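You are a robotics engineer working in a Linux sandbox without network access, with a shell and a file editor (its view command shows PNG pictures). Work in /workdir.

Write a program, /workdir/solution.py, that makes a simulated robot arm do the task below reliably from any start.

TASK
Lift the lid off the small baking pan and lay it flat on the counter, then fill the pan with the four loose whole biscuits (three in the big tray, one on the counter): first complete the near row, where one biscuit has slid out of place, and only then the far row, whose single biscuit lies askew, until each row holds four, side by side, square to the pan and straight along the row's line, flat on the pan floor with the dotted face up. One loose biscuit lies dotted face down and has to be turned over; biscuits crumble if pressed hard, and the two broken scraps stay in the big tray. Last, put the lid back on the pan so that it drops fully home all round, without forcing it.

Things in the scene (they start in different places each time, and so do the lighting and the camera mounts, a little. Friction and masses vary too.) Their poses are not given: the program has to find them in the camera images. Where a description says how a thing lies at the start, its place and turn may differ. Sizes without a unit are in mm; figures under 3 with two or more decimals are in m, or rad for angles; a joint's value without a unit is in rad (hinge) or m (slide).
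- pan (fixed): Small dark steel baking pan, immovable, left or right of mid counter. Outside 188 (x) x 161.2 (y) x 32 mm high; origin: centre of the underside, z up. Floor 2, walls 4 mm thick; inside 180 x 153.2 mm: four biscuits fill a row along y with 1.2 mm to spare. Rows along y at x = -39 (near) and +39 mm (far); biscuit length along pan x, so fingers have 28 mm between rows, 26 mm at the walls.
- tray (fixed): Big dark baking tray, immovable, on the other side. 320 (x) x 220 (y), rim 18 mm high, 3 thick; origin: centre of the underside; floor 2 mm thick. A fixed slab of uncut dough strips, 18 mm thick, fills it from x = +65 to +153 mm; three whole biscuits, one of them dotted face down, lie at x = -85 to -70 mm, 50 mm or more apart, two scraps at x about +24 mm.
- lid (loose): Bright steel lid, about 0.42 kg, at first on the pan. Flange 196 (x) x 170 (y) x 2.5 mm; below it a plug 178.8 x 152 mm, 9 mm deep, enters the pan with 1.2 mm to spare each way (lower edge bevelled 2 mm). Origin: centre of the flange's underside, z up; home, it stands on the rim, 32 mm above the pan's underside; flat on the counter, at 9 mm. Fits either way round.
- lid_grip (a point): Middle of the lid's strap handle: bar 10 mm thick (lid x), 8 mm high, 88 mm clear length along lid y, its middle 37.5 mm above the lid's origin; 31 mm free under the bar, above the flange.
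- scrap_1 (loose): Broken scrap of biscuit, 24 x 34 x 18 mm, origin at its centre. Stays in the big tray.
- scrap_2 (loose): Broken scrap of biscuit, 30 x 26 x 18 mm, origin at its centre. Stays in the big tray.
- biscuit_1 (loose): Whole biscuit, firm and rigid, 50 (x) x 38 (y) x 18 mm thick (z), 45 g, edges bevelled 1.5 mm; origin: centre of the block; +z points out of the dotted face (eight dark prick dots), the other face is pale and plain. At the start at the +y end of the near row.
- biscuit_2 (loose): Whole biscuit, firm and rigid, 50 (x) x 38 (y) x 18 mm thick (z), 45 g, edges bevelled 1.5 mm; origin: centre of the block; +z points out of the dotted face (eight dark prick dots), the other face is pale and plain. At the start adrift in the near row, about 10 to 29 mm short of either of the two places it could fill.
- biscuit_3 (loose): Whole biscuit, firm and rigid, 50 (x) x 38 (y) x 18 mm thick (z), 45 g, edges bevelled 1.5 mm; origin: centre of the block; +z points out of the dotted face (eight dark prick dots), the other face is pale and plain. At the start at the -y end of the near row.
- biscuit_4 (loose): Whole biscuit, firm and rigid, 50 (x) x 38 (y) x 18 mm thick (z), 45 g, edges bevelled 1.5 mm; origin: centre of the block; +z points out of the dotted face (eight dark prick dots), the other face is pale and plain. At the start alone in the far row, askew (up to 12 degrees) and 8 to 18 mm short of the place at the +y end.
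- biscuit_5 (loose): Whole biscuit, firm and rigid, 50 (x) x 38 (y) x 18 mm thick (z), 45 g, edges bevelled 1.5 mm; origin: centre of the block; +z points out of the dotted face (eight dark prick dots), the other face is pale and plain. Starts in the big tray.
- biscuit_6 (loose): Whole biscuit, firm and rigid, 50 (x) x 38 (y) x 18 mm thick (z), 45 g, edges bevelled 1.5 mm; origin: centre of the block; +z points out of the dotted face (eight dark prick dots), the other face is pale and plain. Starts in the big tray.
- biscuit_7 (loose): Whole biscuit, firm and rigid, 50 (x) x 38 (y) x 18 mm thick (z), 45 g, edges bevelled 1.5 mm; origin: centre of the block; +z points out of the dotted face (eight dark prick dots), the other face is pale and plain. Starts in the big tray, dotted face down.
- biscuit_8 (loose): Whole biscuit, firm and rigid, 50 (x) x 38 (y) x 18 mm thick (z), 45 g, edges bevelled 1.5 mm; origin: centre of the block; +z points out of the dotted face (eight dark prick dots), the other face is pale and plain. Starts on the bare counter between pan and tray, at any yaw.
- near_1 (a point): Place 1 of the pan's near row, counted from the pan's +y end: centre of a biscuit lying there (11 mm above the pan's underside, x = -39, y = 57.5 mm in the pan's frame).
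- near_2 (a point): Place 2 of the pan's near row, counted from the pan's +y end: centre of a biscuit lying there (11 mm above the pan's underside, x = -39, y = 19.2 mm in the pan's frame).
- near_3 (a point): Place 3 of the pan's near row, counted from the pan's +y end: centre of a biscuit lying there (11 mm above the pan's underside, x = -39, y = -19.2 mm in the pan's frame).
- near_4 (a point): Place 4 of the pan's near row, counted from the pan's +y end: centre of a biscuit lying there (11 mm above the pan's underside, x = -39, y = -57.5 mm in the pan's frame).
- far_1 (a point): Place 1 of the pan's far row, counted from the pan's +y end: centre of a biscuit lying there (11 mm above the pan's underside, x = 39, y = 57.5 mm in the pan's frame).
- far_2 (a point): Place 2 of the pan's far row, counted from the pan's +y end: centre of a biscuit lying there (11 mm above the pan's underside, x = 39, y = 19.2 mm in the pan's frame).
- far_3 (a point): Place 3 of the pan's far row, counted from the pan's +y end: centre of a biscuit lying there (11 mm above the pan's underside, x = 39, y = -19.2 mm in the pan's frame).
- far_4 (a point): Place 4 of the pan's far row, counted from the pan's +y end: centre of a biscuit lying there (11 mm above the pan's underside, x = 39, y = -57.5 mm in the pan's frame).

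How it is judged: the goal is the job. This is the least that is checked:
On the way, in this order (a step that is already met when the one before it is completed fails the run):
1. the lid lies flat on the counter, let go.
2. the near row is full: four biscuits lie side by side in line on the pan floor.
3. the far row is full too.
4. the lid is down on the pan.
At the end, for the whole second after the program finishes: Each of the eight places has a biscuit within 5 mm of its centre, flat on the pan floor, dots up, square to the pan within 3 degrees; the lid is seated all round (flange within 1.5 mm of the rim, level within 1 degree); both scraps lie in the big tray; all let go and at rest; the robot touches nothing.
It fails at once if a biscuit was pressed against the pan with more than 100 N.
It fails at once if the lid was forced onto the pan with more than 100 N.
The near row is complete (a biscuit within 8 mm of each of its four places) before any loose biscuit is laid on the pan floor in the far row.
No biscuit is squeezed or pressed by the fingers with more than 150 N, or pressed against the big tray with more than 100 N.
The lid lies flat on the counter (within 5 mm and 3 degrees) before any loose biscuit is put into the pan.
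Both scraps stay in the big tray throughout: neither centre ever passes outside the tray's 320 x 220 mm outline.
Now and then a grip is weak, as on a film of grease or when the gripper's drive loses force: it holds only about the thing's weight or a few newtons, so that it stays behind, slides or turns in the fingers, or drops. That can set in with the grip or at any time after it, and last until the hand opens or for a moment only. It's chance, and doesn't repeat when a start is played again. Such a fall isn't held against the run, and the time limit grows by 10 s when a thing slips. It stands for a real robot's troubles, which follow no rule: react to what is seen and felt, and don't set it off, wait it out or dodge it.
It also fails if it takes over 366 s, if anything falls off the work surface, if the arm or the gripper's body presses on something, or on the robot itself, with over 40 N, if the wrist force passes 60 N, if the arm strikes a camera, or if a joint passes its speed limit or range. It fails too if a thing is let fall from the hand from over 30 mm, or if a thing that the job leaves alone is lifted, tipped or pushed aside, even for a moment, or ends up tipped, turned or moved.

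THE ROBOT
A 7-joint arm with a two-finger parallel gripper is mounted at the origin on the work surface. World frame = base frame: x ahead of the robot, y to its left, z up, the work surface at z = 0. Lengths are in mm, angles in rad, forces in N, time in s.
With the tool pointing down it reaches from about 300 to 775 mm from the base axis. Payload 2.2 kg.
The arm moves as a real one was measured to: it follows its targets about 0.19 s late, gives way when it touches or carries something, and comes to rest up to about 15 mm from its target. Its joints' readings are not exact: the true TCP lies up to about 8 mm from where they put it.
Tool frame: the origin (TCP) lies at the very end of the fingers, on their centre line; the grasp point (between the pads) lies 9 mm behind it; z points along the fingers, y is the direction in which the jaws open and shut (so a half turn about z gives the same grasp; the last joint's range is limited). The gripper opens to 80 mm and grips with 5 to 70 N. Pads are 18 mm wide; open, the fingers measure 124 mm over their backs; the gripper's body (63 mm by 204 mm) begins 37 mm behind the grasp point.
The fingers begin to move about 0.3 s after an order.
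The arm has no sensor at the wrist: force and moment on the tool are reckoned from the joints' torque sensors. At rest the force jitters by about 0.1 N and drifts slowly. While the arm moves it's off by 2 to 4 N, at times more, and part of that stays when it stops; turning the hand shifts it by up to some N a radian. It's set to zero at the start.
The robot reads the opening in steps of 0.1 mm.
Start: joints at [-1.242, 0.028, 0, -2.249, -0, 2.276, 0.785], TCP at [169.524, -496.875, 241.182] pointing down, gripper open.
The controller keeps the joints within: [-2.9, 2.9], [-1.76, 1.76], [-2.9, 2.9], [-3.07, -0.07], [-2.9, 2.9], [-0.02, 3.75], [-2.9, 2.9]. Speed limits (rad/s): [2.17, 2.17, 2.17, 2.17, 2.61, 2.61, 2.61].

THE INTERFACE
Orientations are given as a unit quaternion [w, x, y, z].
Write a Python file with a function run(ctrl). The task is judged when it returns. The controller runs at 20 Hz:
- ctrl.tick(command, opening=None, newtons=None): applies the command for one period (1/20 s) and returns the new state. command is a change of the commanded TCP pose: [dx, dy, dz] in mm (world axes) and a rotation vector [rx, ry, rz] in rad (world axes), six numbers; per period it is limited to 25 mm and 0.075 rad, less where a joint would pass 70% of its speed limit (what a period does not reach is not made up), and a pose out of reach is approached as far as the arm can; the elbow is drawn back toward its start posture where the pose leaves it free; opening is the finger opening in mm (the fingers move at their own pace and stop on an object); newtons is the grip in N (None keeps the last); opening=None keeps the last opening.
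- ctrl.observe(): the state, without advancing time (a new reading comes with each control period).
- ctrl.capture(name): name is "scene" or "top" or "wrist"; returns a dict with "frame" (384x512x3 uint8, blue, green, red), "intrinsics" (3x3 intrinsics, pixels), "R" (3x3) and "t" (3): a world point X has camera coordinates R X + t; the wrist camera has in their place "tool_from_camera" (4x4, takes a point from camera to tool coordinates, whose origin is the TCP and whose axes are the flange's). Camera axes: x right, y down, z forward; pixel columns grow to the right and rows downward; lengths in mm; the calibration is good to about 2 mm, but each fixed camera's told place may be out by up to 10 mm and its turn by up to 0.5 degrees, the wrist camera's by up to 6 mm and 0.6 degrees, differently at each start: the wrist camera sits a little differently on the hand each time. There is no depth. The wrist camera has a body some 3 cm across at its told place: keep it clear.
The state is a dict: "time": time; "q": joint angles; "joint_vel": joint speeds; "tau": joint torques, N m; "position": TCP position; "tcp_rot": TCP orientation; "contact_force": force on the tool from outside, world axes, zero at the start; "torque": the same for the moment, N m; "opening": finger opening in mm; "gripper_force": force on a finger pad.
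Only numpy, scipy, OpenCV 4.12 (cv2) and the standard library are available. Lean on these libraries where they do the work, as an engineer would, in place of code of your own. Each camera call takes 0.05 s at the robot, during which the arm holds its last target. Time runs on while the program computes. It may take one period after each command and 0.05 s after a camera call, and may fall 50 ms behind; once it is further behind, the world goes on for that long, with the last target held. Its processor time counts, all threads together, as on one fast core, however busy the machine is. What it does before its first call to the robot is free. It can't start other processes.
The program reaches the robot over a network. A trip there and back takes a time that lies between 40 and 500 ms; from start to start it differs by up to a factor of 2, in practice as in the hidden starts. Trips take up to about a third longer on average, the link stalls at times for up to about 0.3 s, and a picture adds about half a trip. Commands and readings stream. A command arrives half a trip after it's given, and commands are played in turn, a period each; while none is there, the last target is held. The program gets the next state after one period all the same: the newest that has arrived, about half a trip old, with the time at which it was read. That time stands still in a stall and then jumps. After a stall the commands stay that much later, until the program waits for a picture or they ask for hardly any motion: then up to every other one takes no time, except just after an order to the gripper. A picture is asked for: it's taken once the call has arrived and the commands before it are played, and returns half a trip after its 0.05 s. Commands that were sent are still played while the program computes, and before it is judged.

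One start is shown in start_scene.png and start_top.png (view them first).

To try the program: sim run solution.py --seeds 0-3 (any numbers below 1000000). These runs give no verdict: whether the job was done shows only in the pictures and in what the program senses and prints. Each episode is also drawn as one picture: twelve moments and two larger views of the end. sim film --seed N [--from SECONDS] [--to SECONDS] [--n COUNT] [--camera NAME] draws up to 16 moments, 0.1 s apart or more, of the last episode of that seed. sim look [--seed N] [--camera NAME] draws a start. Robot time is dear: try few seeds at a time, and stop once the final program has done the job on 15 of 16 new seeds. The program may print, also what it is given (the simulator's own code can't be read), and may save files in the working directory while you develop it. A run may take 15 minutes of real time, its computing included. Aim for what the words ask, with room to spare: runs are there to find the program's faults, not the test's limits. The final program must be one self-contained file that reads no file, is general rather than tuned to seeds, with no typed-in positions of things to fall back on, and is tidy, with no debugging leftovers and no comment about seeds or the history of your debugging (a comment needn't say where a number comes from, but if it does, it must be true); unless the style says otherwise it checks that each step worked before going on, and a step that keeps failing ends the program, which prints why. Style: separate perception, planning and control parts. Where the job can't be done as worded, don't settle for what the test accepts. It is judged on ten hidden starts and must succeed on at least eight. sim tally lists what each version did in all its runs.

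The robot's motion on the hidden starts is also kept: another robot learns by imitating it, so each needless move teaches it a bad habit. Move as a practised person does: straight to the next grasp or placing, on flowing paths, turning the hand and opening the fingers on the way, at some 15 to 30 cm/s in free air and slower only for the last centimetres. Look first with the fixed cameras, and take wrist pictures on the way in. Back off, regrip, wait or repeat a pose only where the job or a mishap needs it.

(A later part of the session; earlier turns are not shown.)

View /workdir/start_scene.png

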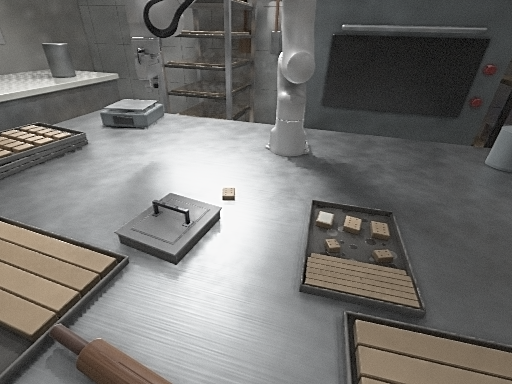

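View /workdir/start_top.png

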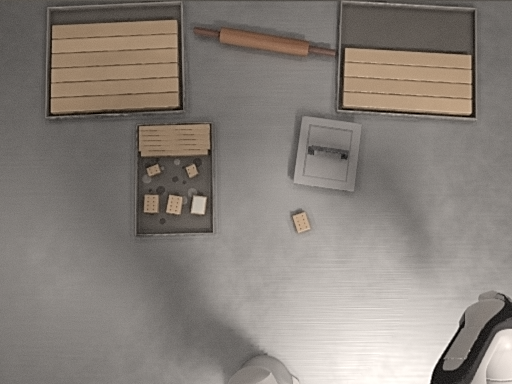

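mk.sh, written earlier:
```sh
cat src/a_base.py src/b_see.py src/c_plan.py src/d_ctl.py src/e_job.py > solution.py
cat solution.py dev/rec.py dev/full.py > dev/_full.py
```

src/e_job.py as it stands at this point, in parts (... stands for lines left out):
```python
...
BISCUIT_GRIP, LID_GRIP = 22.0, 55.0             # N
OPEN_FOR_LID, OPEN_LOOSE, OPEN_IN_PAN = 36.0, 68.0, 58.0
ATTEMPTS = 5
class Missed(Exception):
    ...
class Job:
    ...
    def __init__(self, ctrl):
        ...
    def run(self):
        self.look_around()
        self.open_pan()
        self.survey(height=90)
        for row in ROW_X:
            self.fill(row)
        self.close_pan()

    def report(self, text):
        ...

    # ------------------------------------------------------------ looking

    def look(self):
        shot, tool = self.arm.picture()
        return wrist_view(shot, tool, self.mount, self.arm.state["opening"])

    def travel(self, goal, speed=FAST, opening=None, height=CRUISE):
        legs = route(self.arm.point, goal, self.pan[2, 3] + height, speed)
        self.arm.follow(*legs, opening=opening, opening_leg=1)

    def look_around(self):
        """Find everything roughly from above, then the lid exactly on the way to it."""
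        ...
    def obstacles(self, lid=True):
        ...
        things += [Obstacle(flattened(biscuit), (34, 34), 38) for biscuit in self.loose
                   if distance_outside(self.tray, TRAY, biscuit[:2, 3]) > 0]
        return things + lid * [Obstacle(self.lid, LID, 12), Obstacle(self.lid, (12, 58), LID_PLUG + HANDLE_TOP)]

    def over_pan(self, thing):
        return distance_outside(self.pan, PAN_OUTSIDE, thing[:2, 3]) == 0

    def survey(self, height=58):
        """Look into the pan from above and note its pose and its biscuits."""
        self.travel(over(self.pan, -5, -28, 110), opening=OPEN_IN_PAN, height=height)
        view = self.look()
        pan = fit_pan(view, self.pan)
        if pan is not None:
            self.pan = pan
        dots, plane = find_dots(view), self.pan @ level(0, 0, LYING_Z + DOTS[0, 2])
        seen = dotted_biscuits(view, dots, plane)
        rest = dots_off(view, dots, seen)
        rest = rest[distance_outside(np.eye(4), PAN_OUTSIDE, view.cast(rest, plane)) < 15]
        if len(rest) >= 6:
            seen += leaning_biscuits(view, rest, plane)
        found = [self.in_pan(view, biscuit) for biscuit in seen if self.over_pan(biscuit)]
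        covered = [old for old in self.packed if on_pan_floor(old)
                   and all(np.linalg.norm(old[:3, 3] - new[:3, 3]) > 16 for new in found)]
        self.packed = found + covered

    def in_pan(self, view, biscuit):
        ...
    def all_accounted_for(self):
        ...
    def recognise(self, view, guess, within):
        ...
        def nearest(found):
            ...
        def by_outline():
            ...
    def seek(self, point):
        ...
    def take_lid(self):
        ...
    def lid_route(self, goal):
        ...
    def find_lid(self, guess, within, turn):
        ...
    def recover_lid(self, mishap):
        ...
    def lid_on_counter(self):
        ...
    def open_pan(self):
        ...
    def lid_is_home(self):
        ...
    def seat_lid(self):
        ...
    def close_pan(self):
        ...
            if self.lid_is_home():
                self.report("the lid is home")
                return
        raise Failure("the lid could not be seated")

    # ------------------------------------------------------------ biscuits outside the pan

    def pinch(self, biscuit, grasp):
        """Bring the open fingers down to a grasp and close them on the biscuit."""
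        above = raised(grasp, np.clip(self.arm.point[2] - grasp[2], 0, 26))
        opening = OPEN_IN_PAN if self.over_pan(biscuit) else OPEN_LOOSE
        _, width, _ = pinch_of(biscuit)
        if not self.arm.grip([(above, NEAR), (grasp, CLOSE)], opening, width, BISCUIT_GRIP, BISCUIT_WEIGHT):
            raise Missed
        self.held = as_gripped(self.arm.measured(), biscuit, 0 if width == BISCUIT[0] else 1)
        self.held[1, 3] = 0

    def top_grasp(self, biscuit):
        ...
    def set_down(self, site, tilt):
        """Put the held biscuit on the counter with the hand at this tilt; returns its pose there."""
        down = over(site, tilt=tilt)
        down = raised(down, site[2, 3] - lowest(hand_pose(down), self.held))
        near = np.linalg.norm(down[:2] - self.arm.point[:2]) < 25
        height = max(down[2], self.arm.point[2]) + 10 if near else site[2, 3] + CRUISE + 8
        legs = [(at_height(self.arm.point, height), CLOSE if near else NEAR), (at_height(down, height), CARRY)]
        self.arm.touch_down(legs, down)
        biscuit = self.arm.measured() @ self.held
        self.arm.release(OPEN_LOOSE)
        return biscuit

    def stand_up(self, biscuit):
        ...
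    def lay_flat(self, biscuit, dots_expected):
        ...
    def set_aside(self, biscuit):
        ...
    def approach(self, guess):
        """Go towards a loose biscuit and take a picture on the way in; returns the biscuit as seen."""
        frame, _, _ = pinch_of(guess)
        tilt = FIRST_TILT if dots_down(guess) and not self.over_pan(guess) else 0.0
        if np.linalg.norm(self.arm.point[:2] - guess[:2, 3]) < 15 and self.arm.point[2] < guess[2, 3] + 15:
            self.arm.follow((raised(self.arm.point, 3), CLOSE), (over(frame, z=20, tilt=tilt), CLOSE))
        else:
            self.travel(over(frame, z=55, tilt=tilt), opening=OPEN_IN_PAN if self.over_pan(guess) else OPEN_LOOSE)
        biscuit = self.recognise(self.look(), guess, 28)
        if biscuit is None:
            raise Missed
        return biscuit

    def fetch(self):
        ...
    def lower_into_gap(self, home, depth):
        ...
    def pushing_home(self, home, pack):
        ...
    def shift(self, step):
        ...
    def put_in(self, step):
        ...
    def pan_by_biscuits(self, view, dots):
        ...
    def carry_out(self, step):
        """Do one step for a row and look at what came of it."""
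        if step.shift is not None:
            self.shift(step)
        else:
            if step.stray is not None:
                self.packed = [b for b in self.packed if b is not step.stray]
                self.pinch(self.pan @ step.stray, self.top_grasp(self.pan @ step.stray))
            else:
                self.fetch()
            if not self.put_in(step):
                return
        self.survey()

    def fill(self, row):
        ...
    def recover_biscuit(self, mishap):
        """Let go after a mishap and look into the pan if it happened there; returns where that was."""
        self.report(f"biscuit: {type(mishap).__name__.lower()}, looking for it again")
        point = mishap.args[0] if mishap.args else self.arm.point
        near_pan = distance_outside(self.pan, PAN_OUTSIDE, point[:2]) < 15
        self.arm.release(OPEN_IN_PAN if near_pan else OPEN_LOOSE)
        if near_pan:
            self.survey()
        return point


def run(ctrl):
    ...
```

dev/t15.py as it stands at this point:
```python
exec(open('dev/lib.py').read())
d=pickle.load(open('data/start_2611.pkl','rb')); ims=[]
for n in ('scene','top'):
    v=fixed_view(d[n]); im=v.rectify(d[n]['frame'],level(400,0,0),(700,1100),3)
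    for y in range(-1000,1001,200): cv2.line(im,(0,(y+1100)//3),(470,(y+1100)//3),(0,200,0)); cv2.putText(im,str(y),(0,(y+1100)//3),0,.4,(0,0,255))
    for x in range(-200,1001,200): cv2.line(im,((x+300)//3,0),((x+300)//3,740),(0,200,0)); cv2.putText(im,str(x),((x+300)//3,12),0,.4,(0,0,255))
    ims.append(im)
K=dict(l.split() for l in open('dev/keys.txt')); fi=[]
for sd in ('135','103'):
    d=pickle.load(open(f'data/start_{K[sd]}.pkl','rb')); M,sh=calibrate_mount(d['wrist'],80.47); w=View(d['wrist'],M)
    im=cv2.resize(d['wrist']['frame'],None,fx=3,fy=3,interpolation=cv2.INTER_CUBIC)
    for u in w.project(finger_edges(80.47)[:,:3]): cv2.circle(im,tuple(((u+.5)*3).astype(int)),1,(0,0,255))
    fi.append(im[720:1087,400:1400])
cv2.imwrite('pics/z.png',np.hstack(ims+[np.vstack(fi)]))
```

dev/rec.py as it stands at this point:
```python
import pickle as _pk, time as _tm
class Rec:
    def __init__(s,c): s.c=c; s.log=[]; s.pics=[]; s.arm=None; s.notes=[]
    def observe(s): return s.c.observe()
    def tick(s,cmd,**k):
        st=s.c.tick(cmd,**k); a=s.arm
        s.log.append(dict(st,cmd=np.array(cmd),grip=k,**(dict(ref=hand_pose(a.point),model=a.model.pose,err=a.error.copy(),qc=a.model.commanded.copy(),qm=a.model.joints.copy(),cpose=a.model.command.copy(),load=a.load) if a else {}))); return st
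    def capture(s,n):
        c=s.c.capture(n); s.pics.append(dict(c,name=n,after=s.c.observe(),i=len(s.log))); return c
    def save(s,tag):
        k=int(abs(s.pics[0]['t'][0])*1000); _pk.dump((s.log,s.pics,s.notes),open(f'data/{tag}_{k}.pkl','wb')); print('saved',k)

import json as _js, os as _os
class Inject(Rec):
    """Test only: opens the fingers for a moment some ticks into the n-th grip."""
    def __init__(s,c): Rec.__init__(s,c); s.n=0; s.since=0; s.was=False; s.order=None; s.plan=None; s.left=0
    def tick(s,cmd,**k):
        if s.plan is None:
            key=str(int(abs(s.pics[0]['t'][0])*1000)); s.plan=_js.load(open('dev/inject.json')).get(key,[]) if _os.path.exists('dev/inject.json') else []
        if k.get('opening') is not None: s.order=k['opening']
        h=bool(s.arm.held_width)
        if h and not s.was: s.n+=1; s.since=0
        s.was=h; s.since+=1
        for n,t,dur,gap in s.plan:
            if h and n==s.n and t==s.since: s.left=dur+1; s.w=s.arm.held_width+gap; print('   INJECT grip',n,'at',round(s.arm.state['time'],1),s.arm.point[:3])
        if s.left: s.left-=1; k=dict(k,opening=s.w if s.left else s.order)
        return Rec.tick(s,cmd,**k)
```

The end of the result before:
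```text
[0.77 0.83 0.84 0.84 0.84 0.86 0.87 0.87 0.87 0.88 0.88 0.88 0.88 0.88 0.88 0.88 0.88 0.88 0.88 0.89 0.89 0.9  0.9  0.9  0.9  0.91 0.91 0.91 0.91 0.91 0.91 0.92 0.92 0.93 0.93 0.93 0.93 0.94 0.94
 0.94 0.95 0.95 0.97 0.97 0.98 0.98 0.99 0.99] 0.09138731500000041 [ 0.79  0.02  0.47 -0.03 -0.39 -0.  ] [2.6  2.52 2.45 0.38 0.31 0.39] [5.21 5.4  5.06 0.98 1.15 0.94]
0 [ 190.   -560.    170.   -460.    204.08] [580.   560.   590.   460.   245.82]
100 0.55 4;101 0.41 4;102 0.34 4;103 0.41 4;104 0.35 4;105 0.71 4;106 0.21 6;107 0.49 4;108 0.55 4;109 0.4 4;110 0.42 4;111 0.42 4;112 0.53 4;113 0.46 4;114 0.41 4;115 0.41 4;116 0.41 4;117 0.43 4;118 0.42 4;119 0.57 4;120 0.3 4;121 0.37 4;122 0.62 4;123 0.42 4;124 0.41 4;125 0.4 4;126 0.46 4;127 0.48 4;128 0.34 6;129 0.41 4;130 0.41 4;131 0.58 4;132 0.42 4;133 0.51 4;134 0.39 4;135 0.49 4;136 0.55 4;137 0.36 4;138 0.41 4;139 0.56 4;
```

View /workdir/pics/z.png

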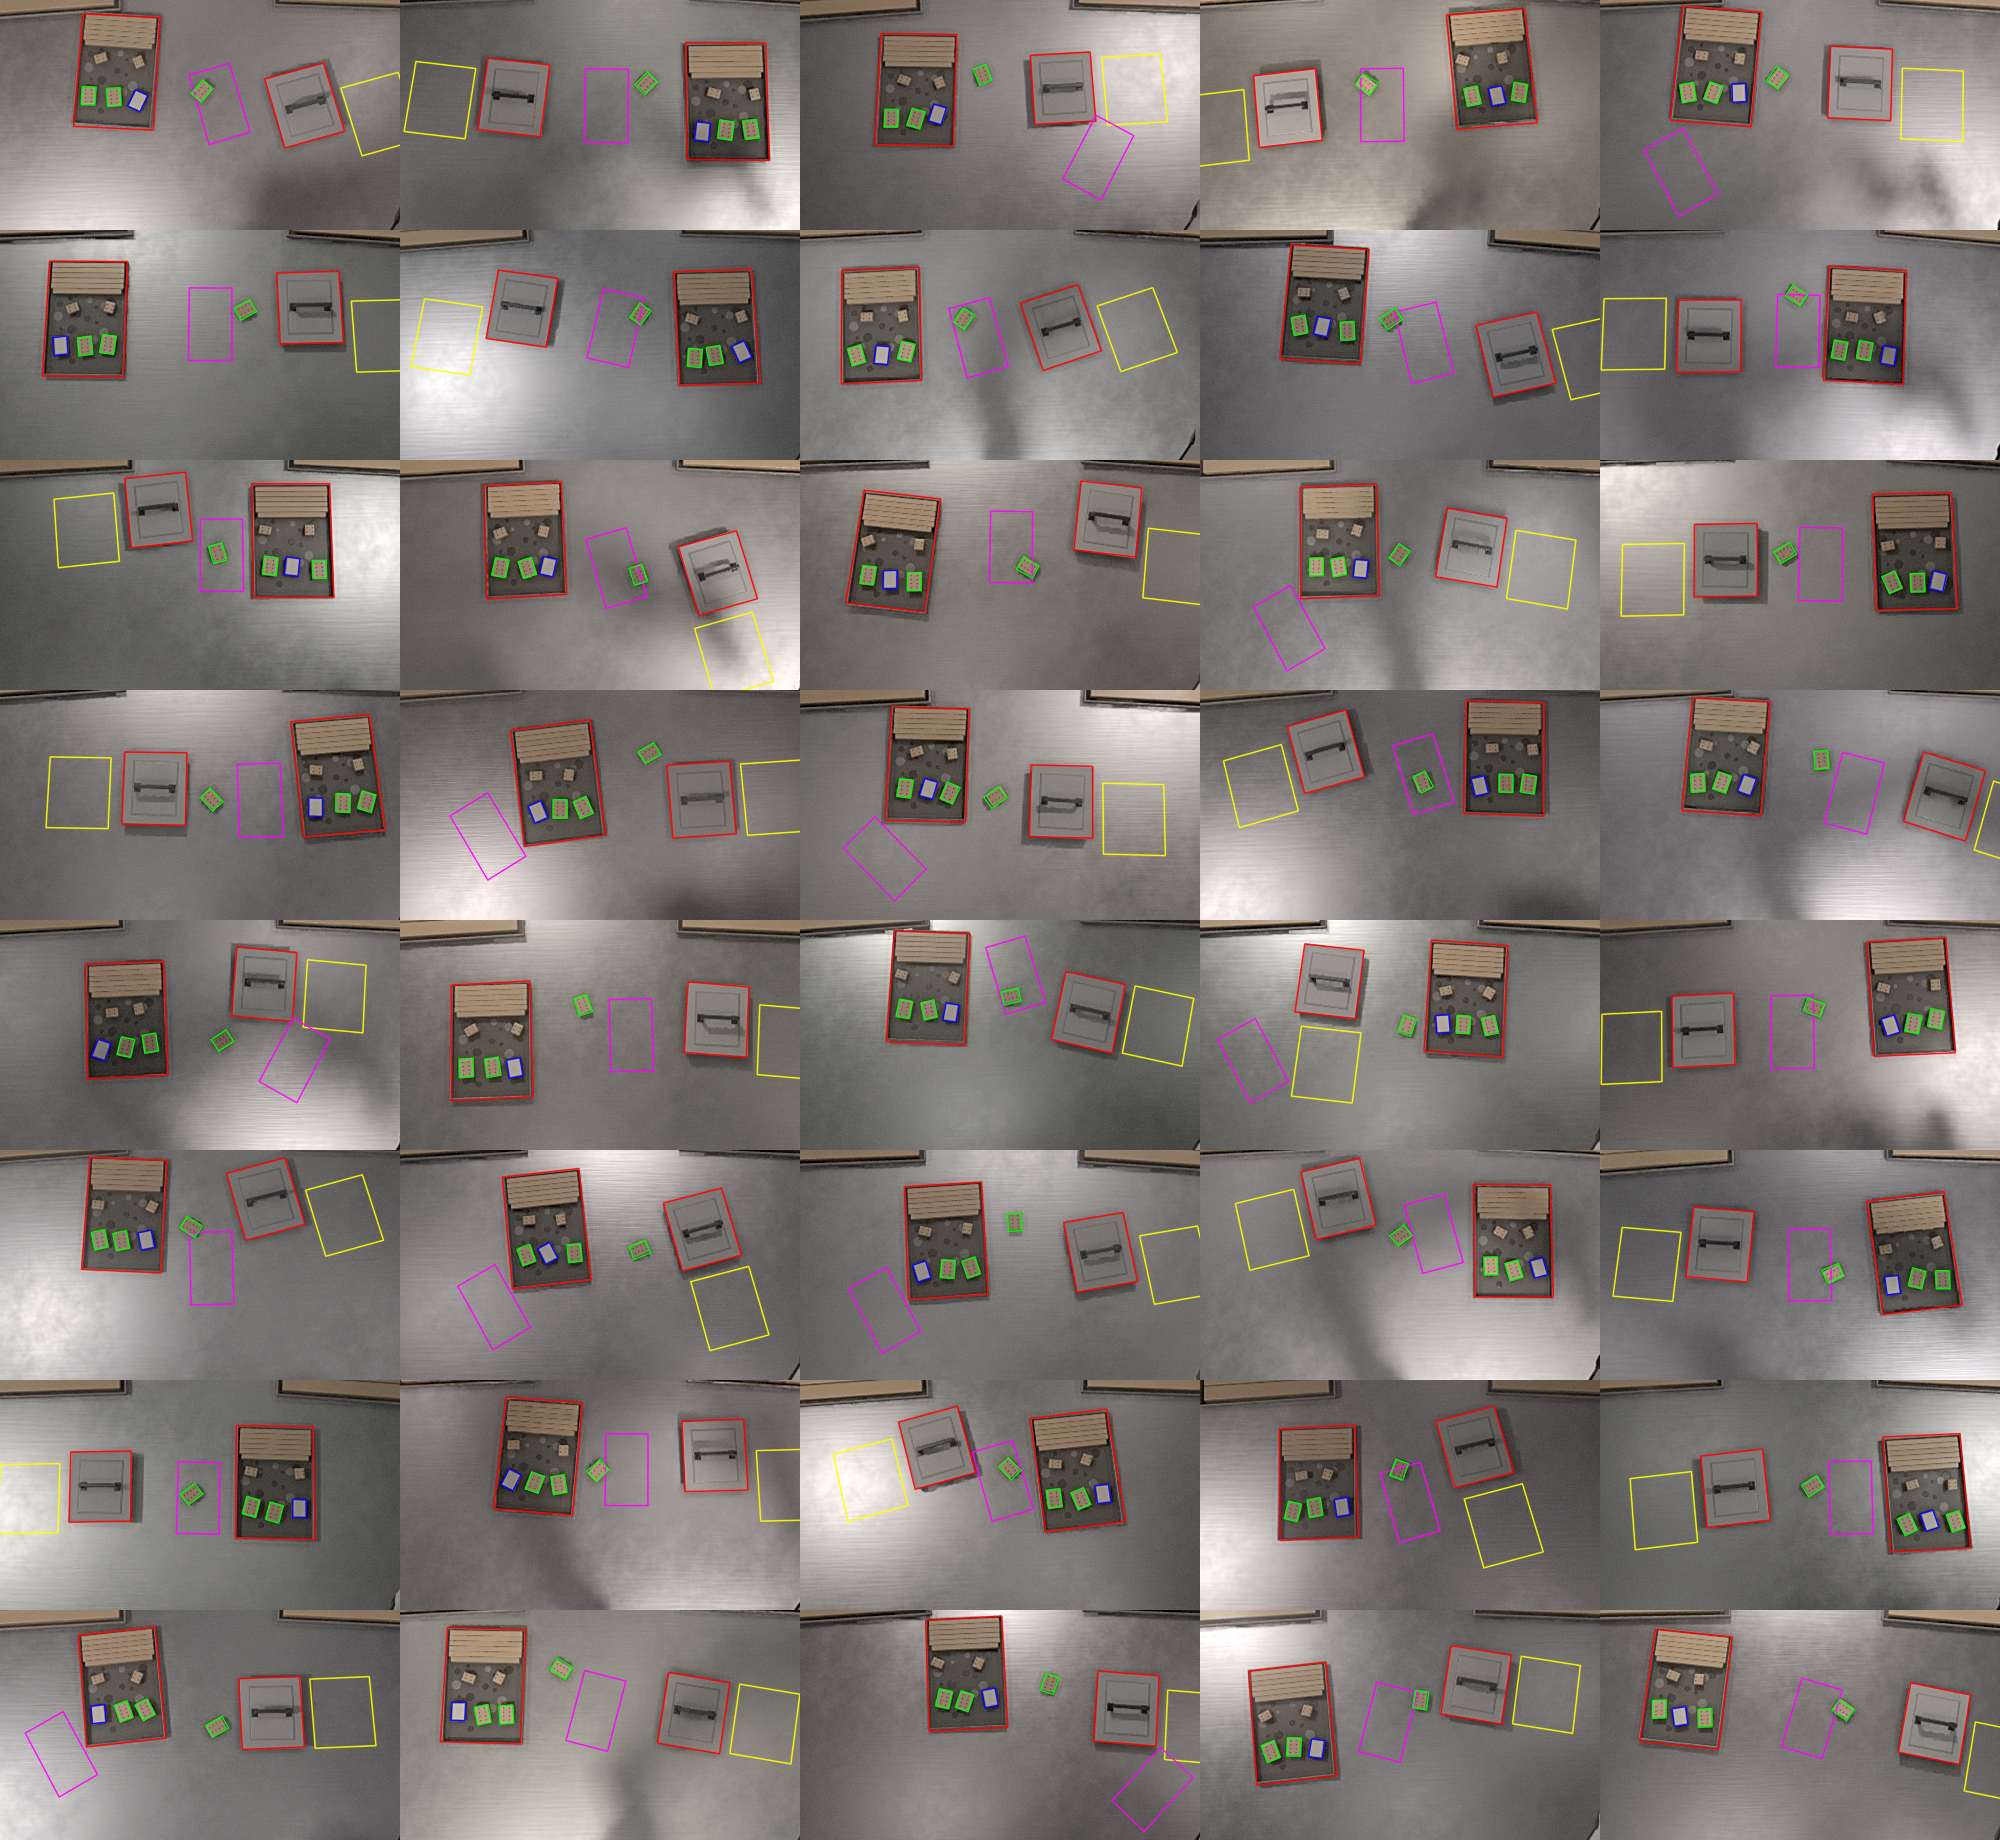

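```bash
cd /workdir; python3 - <<'E'
exec(open('dev/ed.py').read())
f='src/e_job.py'
sub(f,('''        legs = route(self.arm.point, goal, self.pan[2, 3] + height, speed)
''','''        legs = route(self.arm.point, goal, self.clearing(goal, height), speed)
'''),('''    def travel(self''','''    def clearing(self, goal, height):
        """The z for this height above the counter, or more if the way to the goal passes the lid's handle."""
        way = np.linspace(self.arm.point[:2], goal[:2], 20)
        past_handle = distance_outside(self.lid, HANDLE, way).min() < 80
        return self.pan[2, 3] + (max(height, CRUISE + 24) if past_handle else height)

    def travel(self'''),("else site[2, 3] + CRUISE + 8","else self.clearing(down, CRUISE + 8)"),
("        opening = OPEN_IN_PAN if self.over_pan(biscuit) else OPEN_LOOSE\n","        opening = self.opening_for(biscuit)\n"),
("opening=OPEN_IN_PAN if self.over_pan(guess) else OPEN_LOOSE)","opening=self.opening_for(guess))"),
("    def pinch(self",'''    def opening_for(self, biscuit):
        """The fingers open less in the pan and close beside the walls of pan and tray."""
        centre = biscuit[:2, 3]
        cramped = distance_outside(self.pan, PAN_OUTSIDE, centre) < 62 or 0 < distance_outside(self.tray, TRAY, centre) < 58
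        return OPEN_IN_PAN if cramped else OPEN_LOOSE

    def pinch(self'''),("self.survey(height=90)","self.survey()"),("def survey(self, height=58)","def survey(self)"),("opening=OPEN_IN_PAN, height=height)","opening=OPEN_IN_PAN, height=58)"))
import json
K=dict(l.split() for l in open('dev/keys.txt'))
json.dump({K['100']:[[1,16,8,14],[4,30,8,8],[7,10,8,8]],K['101']:[[3,50,8,8],[8,38,8,8]],K['102']:[[5,48,8,8],[9,22,8,8]],K['103']:[[7,18,8,8],[11,24,8,14]]},open('dev/inject.json','w'))
E
sh dev/mk.sh; sim run dev/_full.py --seeds 100-103 | cut -c1-260
```

```text
seed 100: ran (142.88 s, 5.26 s of it while the program computed)
  peaks (forces smoothed over 0.04 s; joint_speed as a share of its limit): {'wrist_N': 7.88, 'joint_speed': 0.63}
  printed:
       INJECT grip 1 at 7.6 [ 456.77 -323.83   98.92]
       8.9 s  lid: dropped, looking for it again
      19.6 s  the lid lies on the counter
       21.6 pan [ 462.28 -285.4     3.72   13.79] (-39.3 57.2 11.0 0.1) (-38.7 1.3 11.0 0.3) (-38.5 -57.7 11.0 -0.0) (38.1 48.8 11.0 -2.4)
       26.8 pan [ 461.86 -285.2     3.02   13.81] (-39.2 57.4 11.0 -0.1) (-39.6 19.3 11.0 0.3) (-38.5 -57.7 11.0 -0.2) (38.2 48.8 11.0 -2.3)
       seen [512.42  -1.2   12.49 -45.21  -0.68   1.46] guess off [3.26 4.04 0.07]
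       INJECT grip 4 at 32.2 [ 461.23 -191.05   71.02]
      33.5 s  biscuit: dropped, looking for it again
       35.0 pan [ 462.15 -285.32    3.64   13.79] (-39.2 57.2 11.0 -0.1) (-11.5 32.4 29.3 -11.9) (-39.6 19.3 11.0 0.3) (-38.5 -57.8 11.0 -0.0) (38.1 48.8 11.0 -2.3)
       gap True [-0.09 -0.11  1.1  -0.05  0.04 -0.01] held [  0.44  -0.09  -4.4   89.99   0.1  179.16]
       43.1 pan [ 461.92 -285.65    3.7    13.74] (-39.2 57.3 11.0 0.1) (-39.6 19.0 11.0 -0.4) (-39.1 -19.4 11.0 -0.0) (-38.4 -57.7 11.0 0.1) (38.1 48.8 11.0 -2.5)
      43.1 s  the near row is full
       48.6 pan [ 462.18 -285.43    3.74   13.84] (-39.2 57.3 11.0 0.0) (-39.6 19.0 11.0 -0.2) (-39.2 -19.3 11.0 -0.1) (-38.5 -57.7 11.0 -0.1) (38.1 57.3 11.0 -0.1)
       seen [ 502.43  245.91   14.56 -177.78    1.33   -0.75] guess off [4.12 4.79 0.14]
       INJECT grip 7 at 54.0 [502.44 245.44  41.76]
      54.5 s  biscuit: dropped, looking for it again
       seen [ 503.17  247.33   15.09 -178.14    0.78   -0.94] guess off [-0.06 -0.19 -0.06]
       66.3 pan [ 462.12 -285.42    3.76   13.84] (-39.2 57.3 11.0 0.0) (-39.6 19.0 11.0 -0.4) (-39.1 -19.4 11.0 -0.2) (-38.5 -57.7 11.0 0.0) (38.0 57.3 11.0 -0.1) (39.5 -57.8 11.0 -0.0)
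       seen [507.98 318.11  15.15 179.51   1.25  -1.04] guess off [4.79 7.16 0.73]
       79.5 pan [ 462.14 -285.48    3.79   13.8 ] (-39.2 57.2 11.0 -0.0) (-39.6 19.0 11.0 -0.2) (-39.1 -19.4 11.0 0.0) (-38.5 -57.7 11.0 0.1) (38.1 57.3 11.0 -0.2) (40.2 19.1 11.0 -0.1) (39.5 -57.9 11.0 -0.1)
       seen [492.05 178.43  14.32 -24.91   0.   180.  ] guess off [ 5.93  4.12 -0.1 ]
       down [468.49 -53.94  17.18  15.24  -0.13 -90.3 ]
       down [ 469.31  -41.72    9.34 -167.55    0.14   -0.93]
       seen [ 472.77  -37.55   12.38 -168.42    0.6    -0.46] guess off [3.46 4.17 3.04]
       gap True [ 0.07  0.17  0.46 -0.04  0.02  0.  ] held [  -0.32   -0.11   -5.05   90.02    0.09 -179.63]
       108.2 pan [ 462.06 -285.39    3.7    13.82] (-39.2 57.3 11.0 -0.0) (-39.6 19.0 11.0 -0.3) (-39.1 -19.3 11.0 0.0) (-38.5 -57.7 11.0 0.1) (38.1 57.3 11.0 -0.1) (40.2 19.2 11.0 -0.2) (39.7 -19.2 11.0 -0.2) (39.5 -57.9 11.0 -0.2)
     108.2 s  the far row is full
       gap False [ 0.87 -0.73  6.35  0.01 -0.14 -0.13] held [  1.98   0.07  27.9   89.99  -0.11 179.11]
     118.1 s  the lid caught on the rim
       gap False [ 0.54 -1.14  6.2   0.01 -0.09 -0.06] held [  1.97   0.04  27.92  89.99  -0.11 179.14]
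     122.7 s  the lid caught on the rim
       gap False [ 0.11 -1.02  6.79 -0.06 -0.07 -0.04] held [  1.97  -0.01  27.94  89.99  -0.06 179.16]
     127.2 s  the lid caught on the rim
       gap False [ 1.54 -0.42  7.    0.18 -0.2  -0.18] held [  1.97   0.03  27.92  89.99  -0.1  179.13]
     131.7 s  the lid caught on the rim
       gap False [-0.27 -0.68  6.27 -0.04 -0.07 -0.04] held [ 12.    -0.09  28.11  90.06   0.02 179.2 ]
     136.6 s  the lid caught on the rim
       gap False [ 1.76 -1.45  4.92  0.01 -0.24 -0.23] held [ 25.08  -0.07  28.3   90.06   0.03 179.23]
     141.1 s  the lid caught on the rim
     141.1 s  stopped: the lid does not drop into the pan
    saved 14193
seed 101: ran (138.32 s, 1.18 s of it while the program computed)
  peaks (forces smoothed over 0.04 s; joint_speed as a share of its limit): {'wrist_N': 18.19, 'joint_speed': 0.61}
  printed:
      10.5 s  lid: blocked, looking for it again
      12.5 s  the lid lies on the counter
       14.7 pan [471.77 270.07   3.83  -4.85] (-39.3 57.6 11.0 0.0) (-39.1 -8.7 11.0 0.5) (-39.1 -57.2 11.0 -0.2) (37.3 44.7 11.0 -10.2)
       20.0 pan [471.7  269.95   3.71  -4.87] (-39.3 57.6 11.0 0.0) (-38.0 -19.3 11.0 0.1) (-39.2 -57.4 11.0 0.1) (37.3 44.7 11.0 -10.3)
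       seen [513.65 -92.51  12.94 -44.4   -0.23  -0.37] guess off [-1.26 -4.81  1.22]
       INJECT grip 3 at 26.8 [434.59 292.46  55.71]
      28.7 s  biscuit: dropped, looking for it again
       30.6 pan [471.68 270.03   3.7   -4.86] (-39.3 57.7 11.0 0.0) (-39.8 22.4 18.0 -1.7) (-38.0 -19.4 11.0 0.1) (-39.1 -57.4 11.0 -0.1) (37.3 44.7 11.0 -10.1)
      34.3 s  the biscuit has turned in the fingers, setting it down
       down [450.93  20.18  11.39   1.69  -0.5    0.15]
       seen [ 452.4    22.91   12.48 -179.59   -0.09    0.48] guess off [1.47 2.74 1.09]
      42.0 s  biscuit: dropped, looking for it again
       seen [ 452.37   22.62   12.66 -179.46    0.11    0.44] guess off [0.88 1.18 0.2 ]
       gap True [ 0.14 -0.13  0.54  0.01  0.02  0.02] held [  0.93   0.09  -4.64  90.16   0.09 179.42]
       54.4 pan [471.59 269.99   3.72  -4.85] (-39.3 57.8 11.0 0.0) (-38.4 19.0 11.0 0.0) (-38.0 -19.4 11.0 0.1) (-39.1 -57.4 11.0 -0.3) (37.4 44.7 11.0 -10.2)
      54.4 s  the near row is full
       60.1 pan [471.77 270.07   3.72  -4.87] (-39.3 57.7 11.0 0.1) (-38.4 18.9 11.0 0.1) (-38.0 -19.5 11.0 0.1) (-39.2 -57.5 11.0 0.0) (39.2 57.6 11.0 0.1)
       seen [ 386.2  -308.04   14.77   -9.27    0.51   -1.17] guess off [-3.22 -5.34  1.05]
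       INJECT grip 8 at 67.2 [453.21 -16.39  71.72]
      68.7 s  biscuit: dropped, looking for it again
       seen [ 461.53   52.33   12.53 -174.79   -0.04    0.56] guess off [-0.18  1.02 -3.35]
       82.2 pan [471.69 270.     3.68  -4.93] (-39.3 57.7 11.0 -0.0) (-38.4 19.0 11.0 0.2) (-37.9 -19.4 11.0 -0.0) (-39.1 -57.4 11.0 -0.3) (39.2 57.7 11.0 -0.0) (40.1 -57.5 11.0 0.2)
       seen [ 388.23 -374.81   15.22 -172.26   -0.65    1.39] guess off [-3.68 -4.61  1.5 ]
       96.0 pan [471.85 270.2    4.63  -4.86] (-39.4 57.7 11.0 -0.1) (-38.4 18.9 11.0 0.2) (-38.0 -19.5 11.0 -0.1) (-39.2 -57.4 11.0 -0.3) (39.3 57.7 11.0 -0.0) (39.8 19.5 11.0 -0.1) (40.0 -57.6 11.0 -0.0)
       seen [ 382.32 -240.85   13.37   -4.44    0.    180.  ] guess off [-2.1  -0.65 -0.36]
       down [450.67  24.92  16.45   0.17  -0.2  -90.18]
       down [455.23  35.62   8.74 179.15   0.    -0.02]
       seen [459.11  40.26  12.48 177.95   0.04   0.68] guess off [3.88 4.63 3.74]
       gap True [ 0.23 -0.45  0.7   0.01 -0.03 -0.01] held [  0.47   0.1   -5.05  89.93   0.01 179.25]
       126.0 pan [471.77 270.05   3.73  -4.88] (-39.3 57.7 11.0 -0.0) (-38.4 18.9 11.0 -0.0) (-38.0 -19.4 11.0 0.0) (-39.2 -57.4 11.0 -0.2) (39.3 57.7 11.0 0.0) (39.9 19.5 11.0 -0.2) (40.3 -19.3 11.0 -0.1) (40.0 -57.6 11.0 0.1)
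     126.0 s  the far row is full
       gap True [ 0.46  0.42  1.26  0.02 -0.05  0.03] held [   1.86    0.02   27.81   89.95    0.1  -179.93]
       seat [ 0.75 -0.22 32.27 -0.12 -0.21 -0.03]
     136.4 s  the lid is home
    saved 12700
seed 102: ran (102.06 s, 0.86 s of it while the program computed)
  peaks (forces smoothed over 0.04 s; joint_speed as a share of its limit): {'wrist_N': 8.06, 'joint_speed': 0.63}
  printed:
       9.7 s  the lid lies on the counter
       12.0 pan [ 517.93 -173.05    3.61    1.94] (-39.3 57.3 11.0 -0.1) (-38.5 0.7 11.0 2.3) (-38.6 -57.6 11.0 0.1) (38.9 48.3 11.0 2.5)
       17.2 pan [ 517.74 -173.02    3.61    1.97] (-39.3 57.6 11.0 0.0) (-39.9 19.5 11.0 -0.1) (-38.6 -57.7 11.0 -0.1) (39.0 48.3 11.0 2.6)
       seen [566.53  52.59  12.94  18.2    0.02   0.35] guess off [3.83 0.65 0.77]
       gap True [ 0.02 -0.01  0.18 -0.06  0.01  0.  ] held [   0.73   -0.     -4.38   90.02    0.08 -179.6 ]
       28.4 pan [ 517.7  -173.07    3.7     1.97] (-39.2 57.6 11.0 0.0) (-39.9 19.5 11.0 -0.1) (-39.1 -19.5 11.0 -0.1) (-38.6 -57.6 11.0 0.1) (39.0 48.3 11.0 2.6)
      28.4 s  the near row is full
       33.9 pan [ 517.72 -173.04    3.65    2.02] (-39.2 57.6 11.0 0.0) (-39.9 19.5 11.0 -0.0) (-39.2 -19.5 11.0 -0.0) (-38.6 -57.5 11.0 -0.1) (38.1 57.5 11.0 -0.1)
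       seen [444.46 246.29  14.67 -17.5   -0.26   1.41] guess off [3.23 5.01 0.5 ]
       INJECT grip 5 at 41.0 [ 544.21 -165.87   71.57]
      42.4 s  biscuit: dropped, looking for it again
       44.0 pan [ 517.7  -173.12    3.62    1.95] (-39.3 57.6 11.0 -0.1) (-39.9 19.5 11.0 0.1) (-39.1 -19.5 11.0 -0.1) (-38.6 -57.6 11.0 -0.3) (38.1 57.6 11.0 0.0) (32.3 -55.8 11.0 -1.1)
       49.0 pan [ 517.84 -173.04    3.65    1.97] (-39.3 57.6 11.0 -0.0) (-39.9 19.4 11.0 0.1) (-39.2 -19.6 11.0 0.2) (-38.6 -57.7 11.0 0.2) (38.1 57.5 11.0 -0.0) (39.0 -57.6 11.0 0.2)
       seen [446.58 315.03  14.83  -1.02  -0.38   1.16] guess off [2.91 3.78 0.66]
       61.5 pan [ 517.79 -173.22    3.71    1.93] (-39.3 57.6 11.0 -0.1) (-39.9 19.5 11.0 -0.1) (-39.1 -19.5 11.0 -0.1) (-38.6 -57.6 11.0 0.0) (38.1 57.6 11.0 0.0) (39.3 19.5 11.0 -0.1) (39.0 -57.6 11.0 0.1)
       seen [456.37 182.85  13.84 -19.91   0.   180.  ] guess off [ 4.74  1.96 -0.33]
       down [ 333.99 -293.96   17.67  -29.76   -0.02  -90.01]
       INJECT grip 9 at 76.1 [ 340.52 -288.17   37.91]
      77.3 s  biscuit: dropped, looking for it again
       seen [ 328.35 -300.14   12.31  -34.4     0.14    0.55] guess off [ 1.63  1.05 -0.07]
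       gap True [-0.06  0.24  0.28  0.02  0.02  0.02] held [  -0.41    0.01   -4.58   89.95    0.03 -179.51]
       90.2 pan [ 517.82 -172.99    3.58    1.99] (-39.3 57.6 11.0 0.0) (-39.9 19.4 11.0 -0.1) (-39.2 -19.5 11.0 0.0) (-38.6 -57.6 11.0 0.1) (38.1 57.6 11.0 0.0) (39.3 19.5 11.0 -0.1) (38.9 -19.6 11.0 -0.2) (39.0 -57.6 11.0 0.0)
      90.2 s  the far row is full
       gap True [ 0.17  0.21  0.16  0.01 -0.01 -0.02] held [  -0.43    0.04   27.85   89.95   -0.   -179.95]
       seat [ 0.09 -0.1  32.19 -0.07  0.11  0.03]
     100.2 s  the lid is home
    saved 5101
seed 103: ran (116.44 s, 1.09 s of it while the program computed)
  peaks (forces smoothed over 0.04 s; joint_speed as a share of its limit): {'wrist_N': 12.22, 'joint_speed': 0.62}
  printed:
      10.2 s  the lid lies on the counter
       12.6 pan [448.6  318.3    3.93   5.07] (-38.9 57.4 11.0 -0.1) (-39.0 8.7 11.0 -1.8) (-39.2 -57.6 11.0 -0.0) (38.7 41.7 11.0 8.0)
       17.8 pan [448.52 318.19   3.9    5.05] (-38.9 57.4 11.0 -0.3) (-37.4 19.3 11.0 -0.2) (-39.2 -57.6 11.0 0.0) (38.7 41.7 11.0 8.0)
       seen [ 509.41  105.11   13.13 -128.54   -0.68    0.81] guess off [-3.11  0.14  1.09]
       gap True [ 0.36  0.05  0.06 -0.02 -0.   -0.01] held [  1.87   0.19  -4.5   90.42  -0.04 179.26]
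       28.1 pan [448.49 318.15   3.89   5.04] (-38.9 57.4 11.0 -0.3) (-37.4 19.3 11.0 -0.3) (-38.4 -19.3 11.0 -0.1) (-39.2 -57.6 11.0 -0.0) (38.7 41.7 11.0 7.9)
      28.1 s  the near row is full
       33.6 pan [448.59 318.23   3.92   5.05] (-38.9 57.4 11.0 -0.2) (-37.4 19.3 11.0 -0.3) (-38.4 -19.2 11.0 -0.3) (-39.2 -57.6 11.0 0.0) (40.2 57.4 11.0 -0.1)
       seen [ 471.14 -190.5    15.43    8.39    0.49   -0.57] guess off [-3.58 -4.62  1.39]
       45.7 pan [448.5  318.38   3.89   5.05] (-38.9 57.4 11.0 -0.3) (-37.4 19.3 11.0 -0.3) (-38.4 -19.2 11.0 -0.1) (-39.2 -57.7 11.0 0.1) (40.2 57.4 11.0 -0.1) (39.8 -57.9 11.0 -0.1)
       seen [ 478.42 -323.3    15.52   -9.98    0.66   -0.73] guess off [-5.36 -7.73  1.48]
       58.6 pan [448.58 318.29   3.87   5.06] (-38.9 57.4 11.0 -0.3) (-37.4 19.3 11.0 -0.1) (-38.4 -19.2 11.0 -0.0) (-39.2 -57.7 11.0 -0.1) (40.2 57.5 11.0 0.1) (40.0 19.4 11.0 -0.1) (39.9 -58.0 11.0 -0.0)
       seen [ 470.87 -255.94   14.2     8.53    0.    180.  ] guess off [-3.57 -2.38  0.16]
       INJECT grip 7 at 64.3 [ 469.84 -232.18   78.92]
      65.8 s  biscuit: dropped, looking for it again
       seen [ 469.04 -181.61   14.24   -0.98    0.    180.  ] guess off [1.13 4.93 0.59]
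       down [470.42 -34.17  17.33   0.15  -0.18 -90.17]
       down [475.27 -23.49   8.81  -1.09  -0.02   0.16]
       seen [479.07 -19.8   12.84  -2.49   0.29  -0.56] guess off [3.8  3.69 4.03]
       gap True [-0.06  0.26  0.38  0.1   0.02 -0.  ] held [  0.17   0.1   -4.94  89.96   0.07 179.24]
       95.6 pan [448.77 317.97   3.88   5.02] (-38.9 57.4 11.0 -0.2) (-37.4 19.3 11.0 -0.2) (-38.4 -19.2 11.0 -0.4) (-39.2 -57.7 11.0 0.2) (40.2 57.5 11.0 0.0) (40.0 19.4 11.0 0.0) (39.5 -19.5 11.0 0.2) (39.8 -57.9 11.0 0.0)
      95.6 s  the far row is full
     100.7 s  lid: dropped, looking for it again
       seat [-16.1  203.78   9.32  -0.84  -0.39   0.03]
     105.3 s  lid: dropped, looking for it again
       seat [-13.61 204.07   9.3   -1.18  -0.37   0.07]
       gap True [ 0.06  0.41  0.33  0.04  0.06 -0.05] held [  2.14   0.09  26.97  90.2   -0.1  179.99]
       seat [ 0.46 -0.36 32.18 -0.1  -0.08 -0.16]
     114.7 s  the lid is home
    saved 16084
seed 100 drawn, picture: /workdir/pics/film_69_100.png
seed 101 drawn, picture: /workdir/pics/film_69_101.png
seed 102 drawn, picture: /workdir/pics/film_69_102.png
seed 103 drawn, picture: /workdir/pics/film_69_103.png
4 run
```

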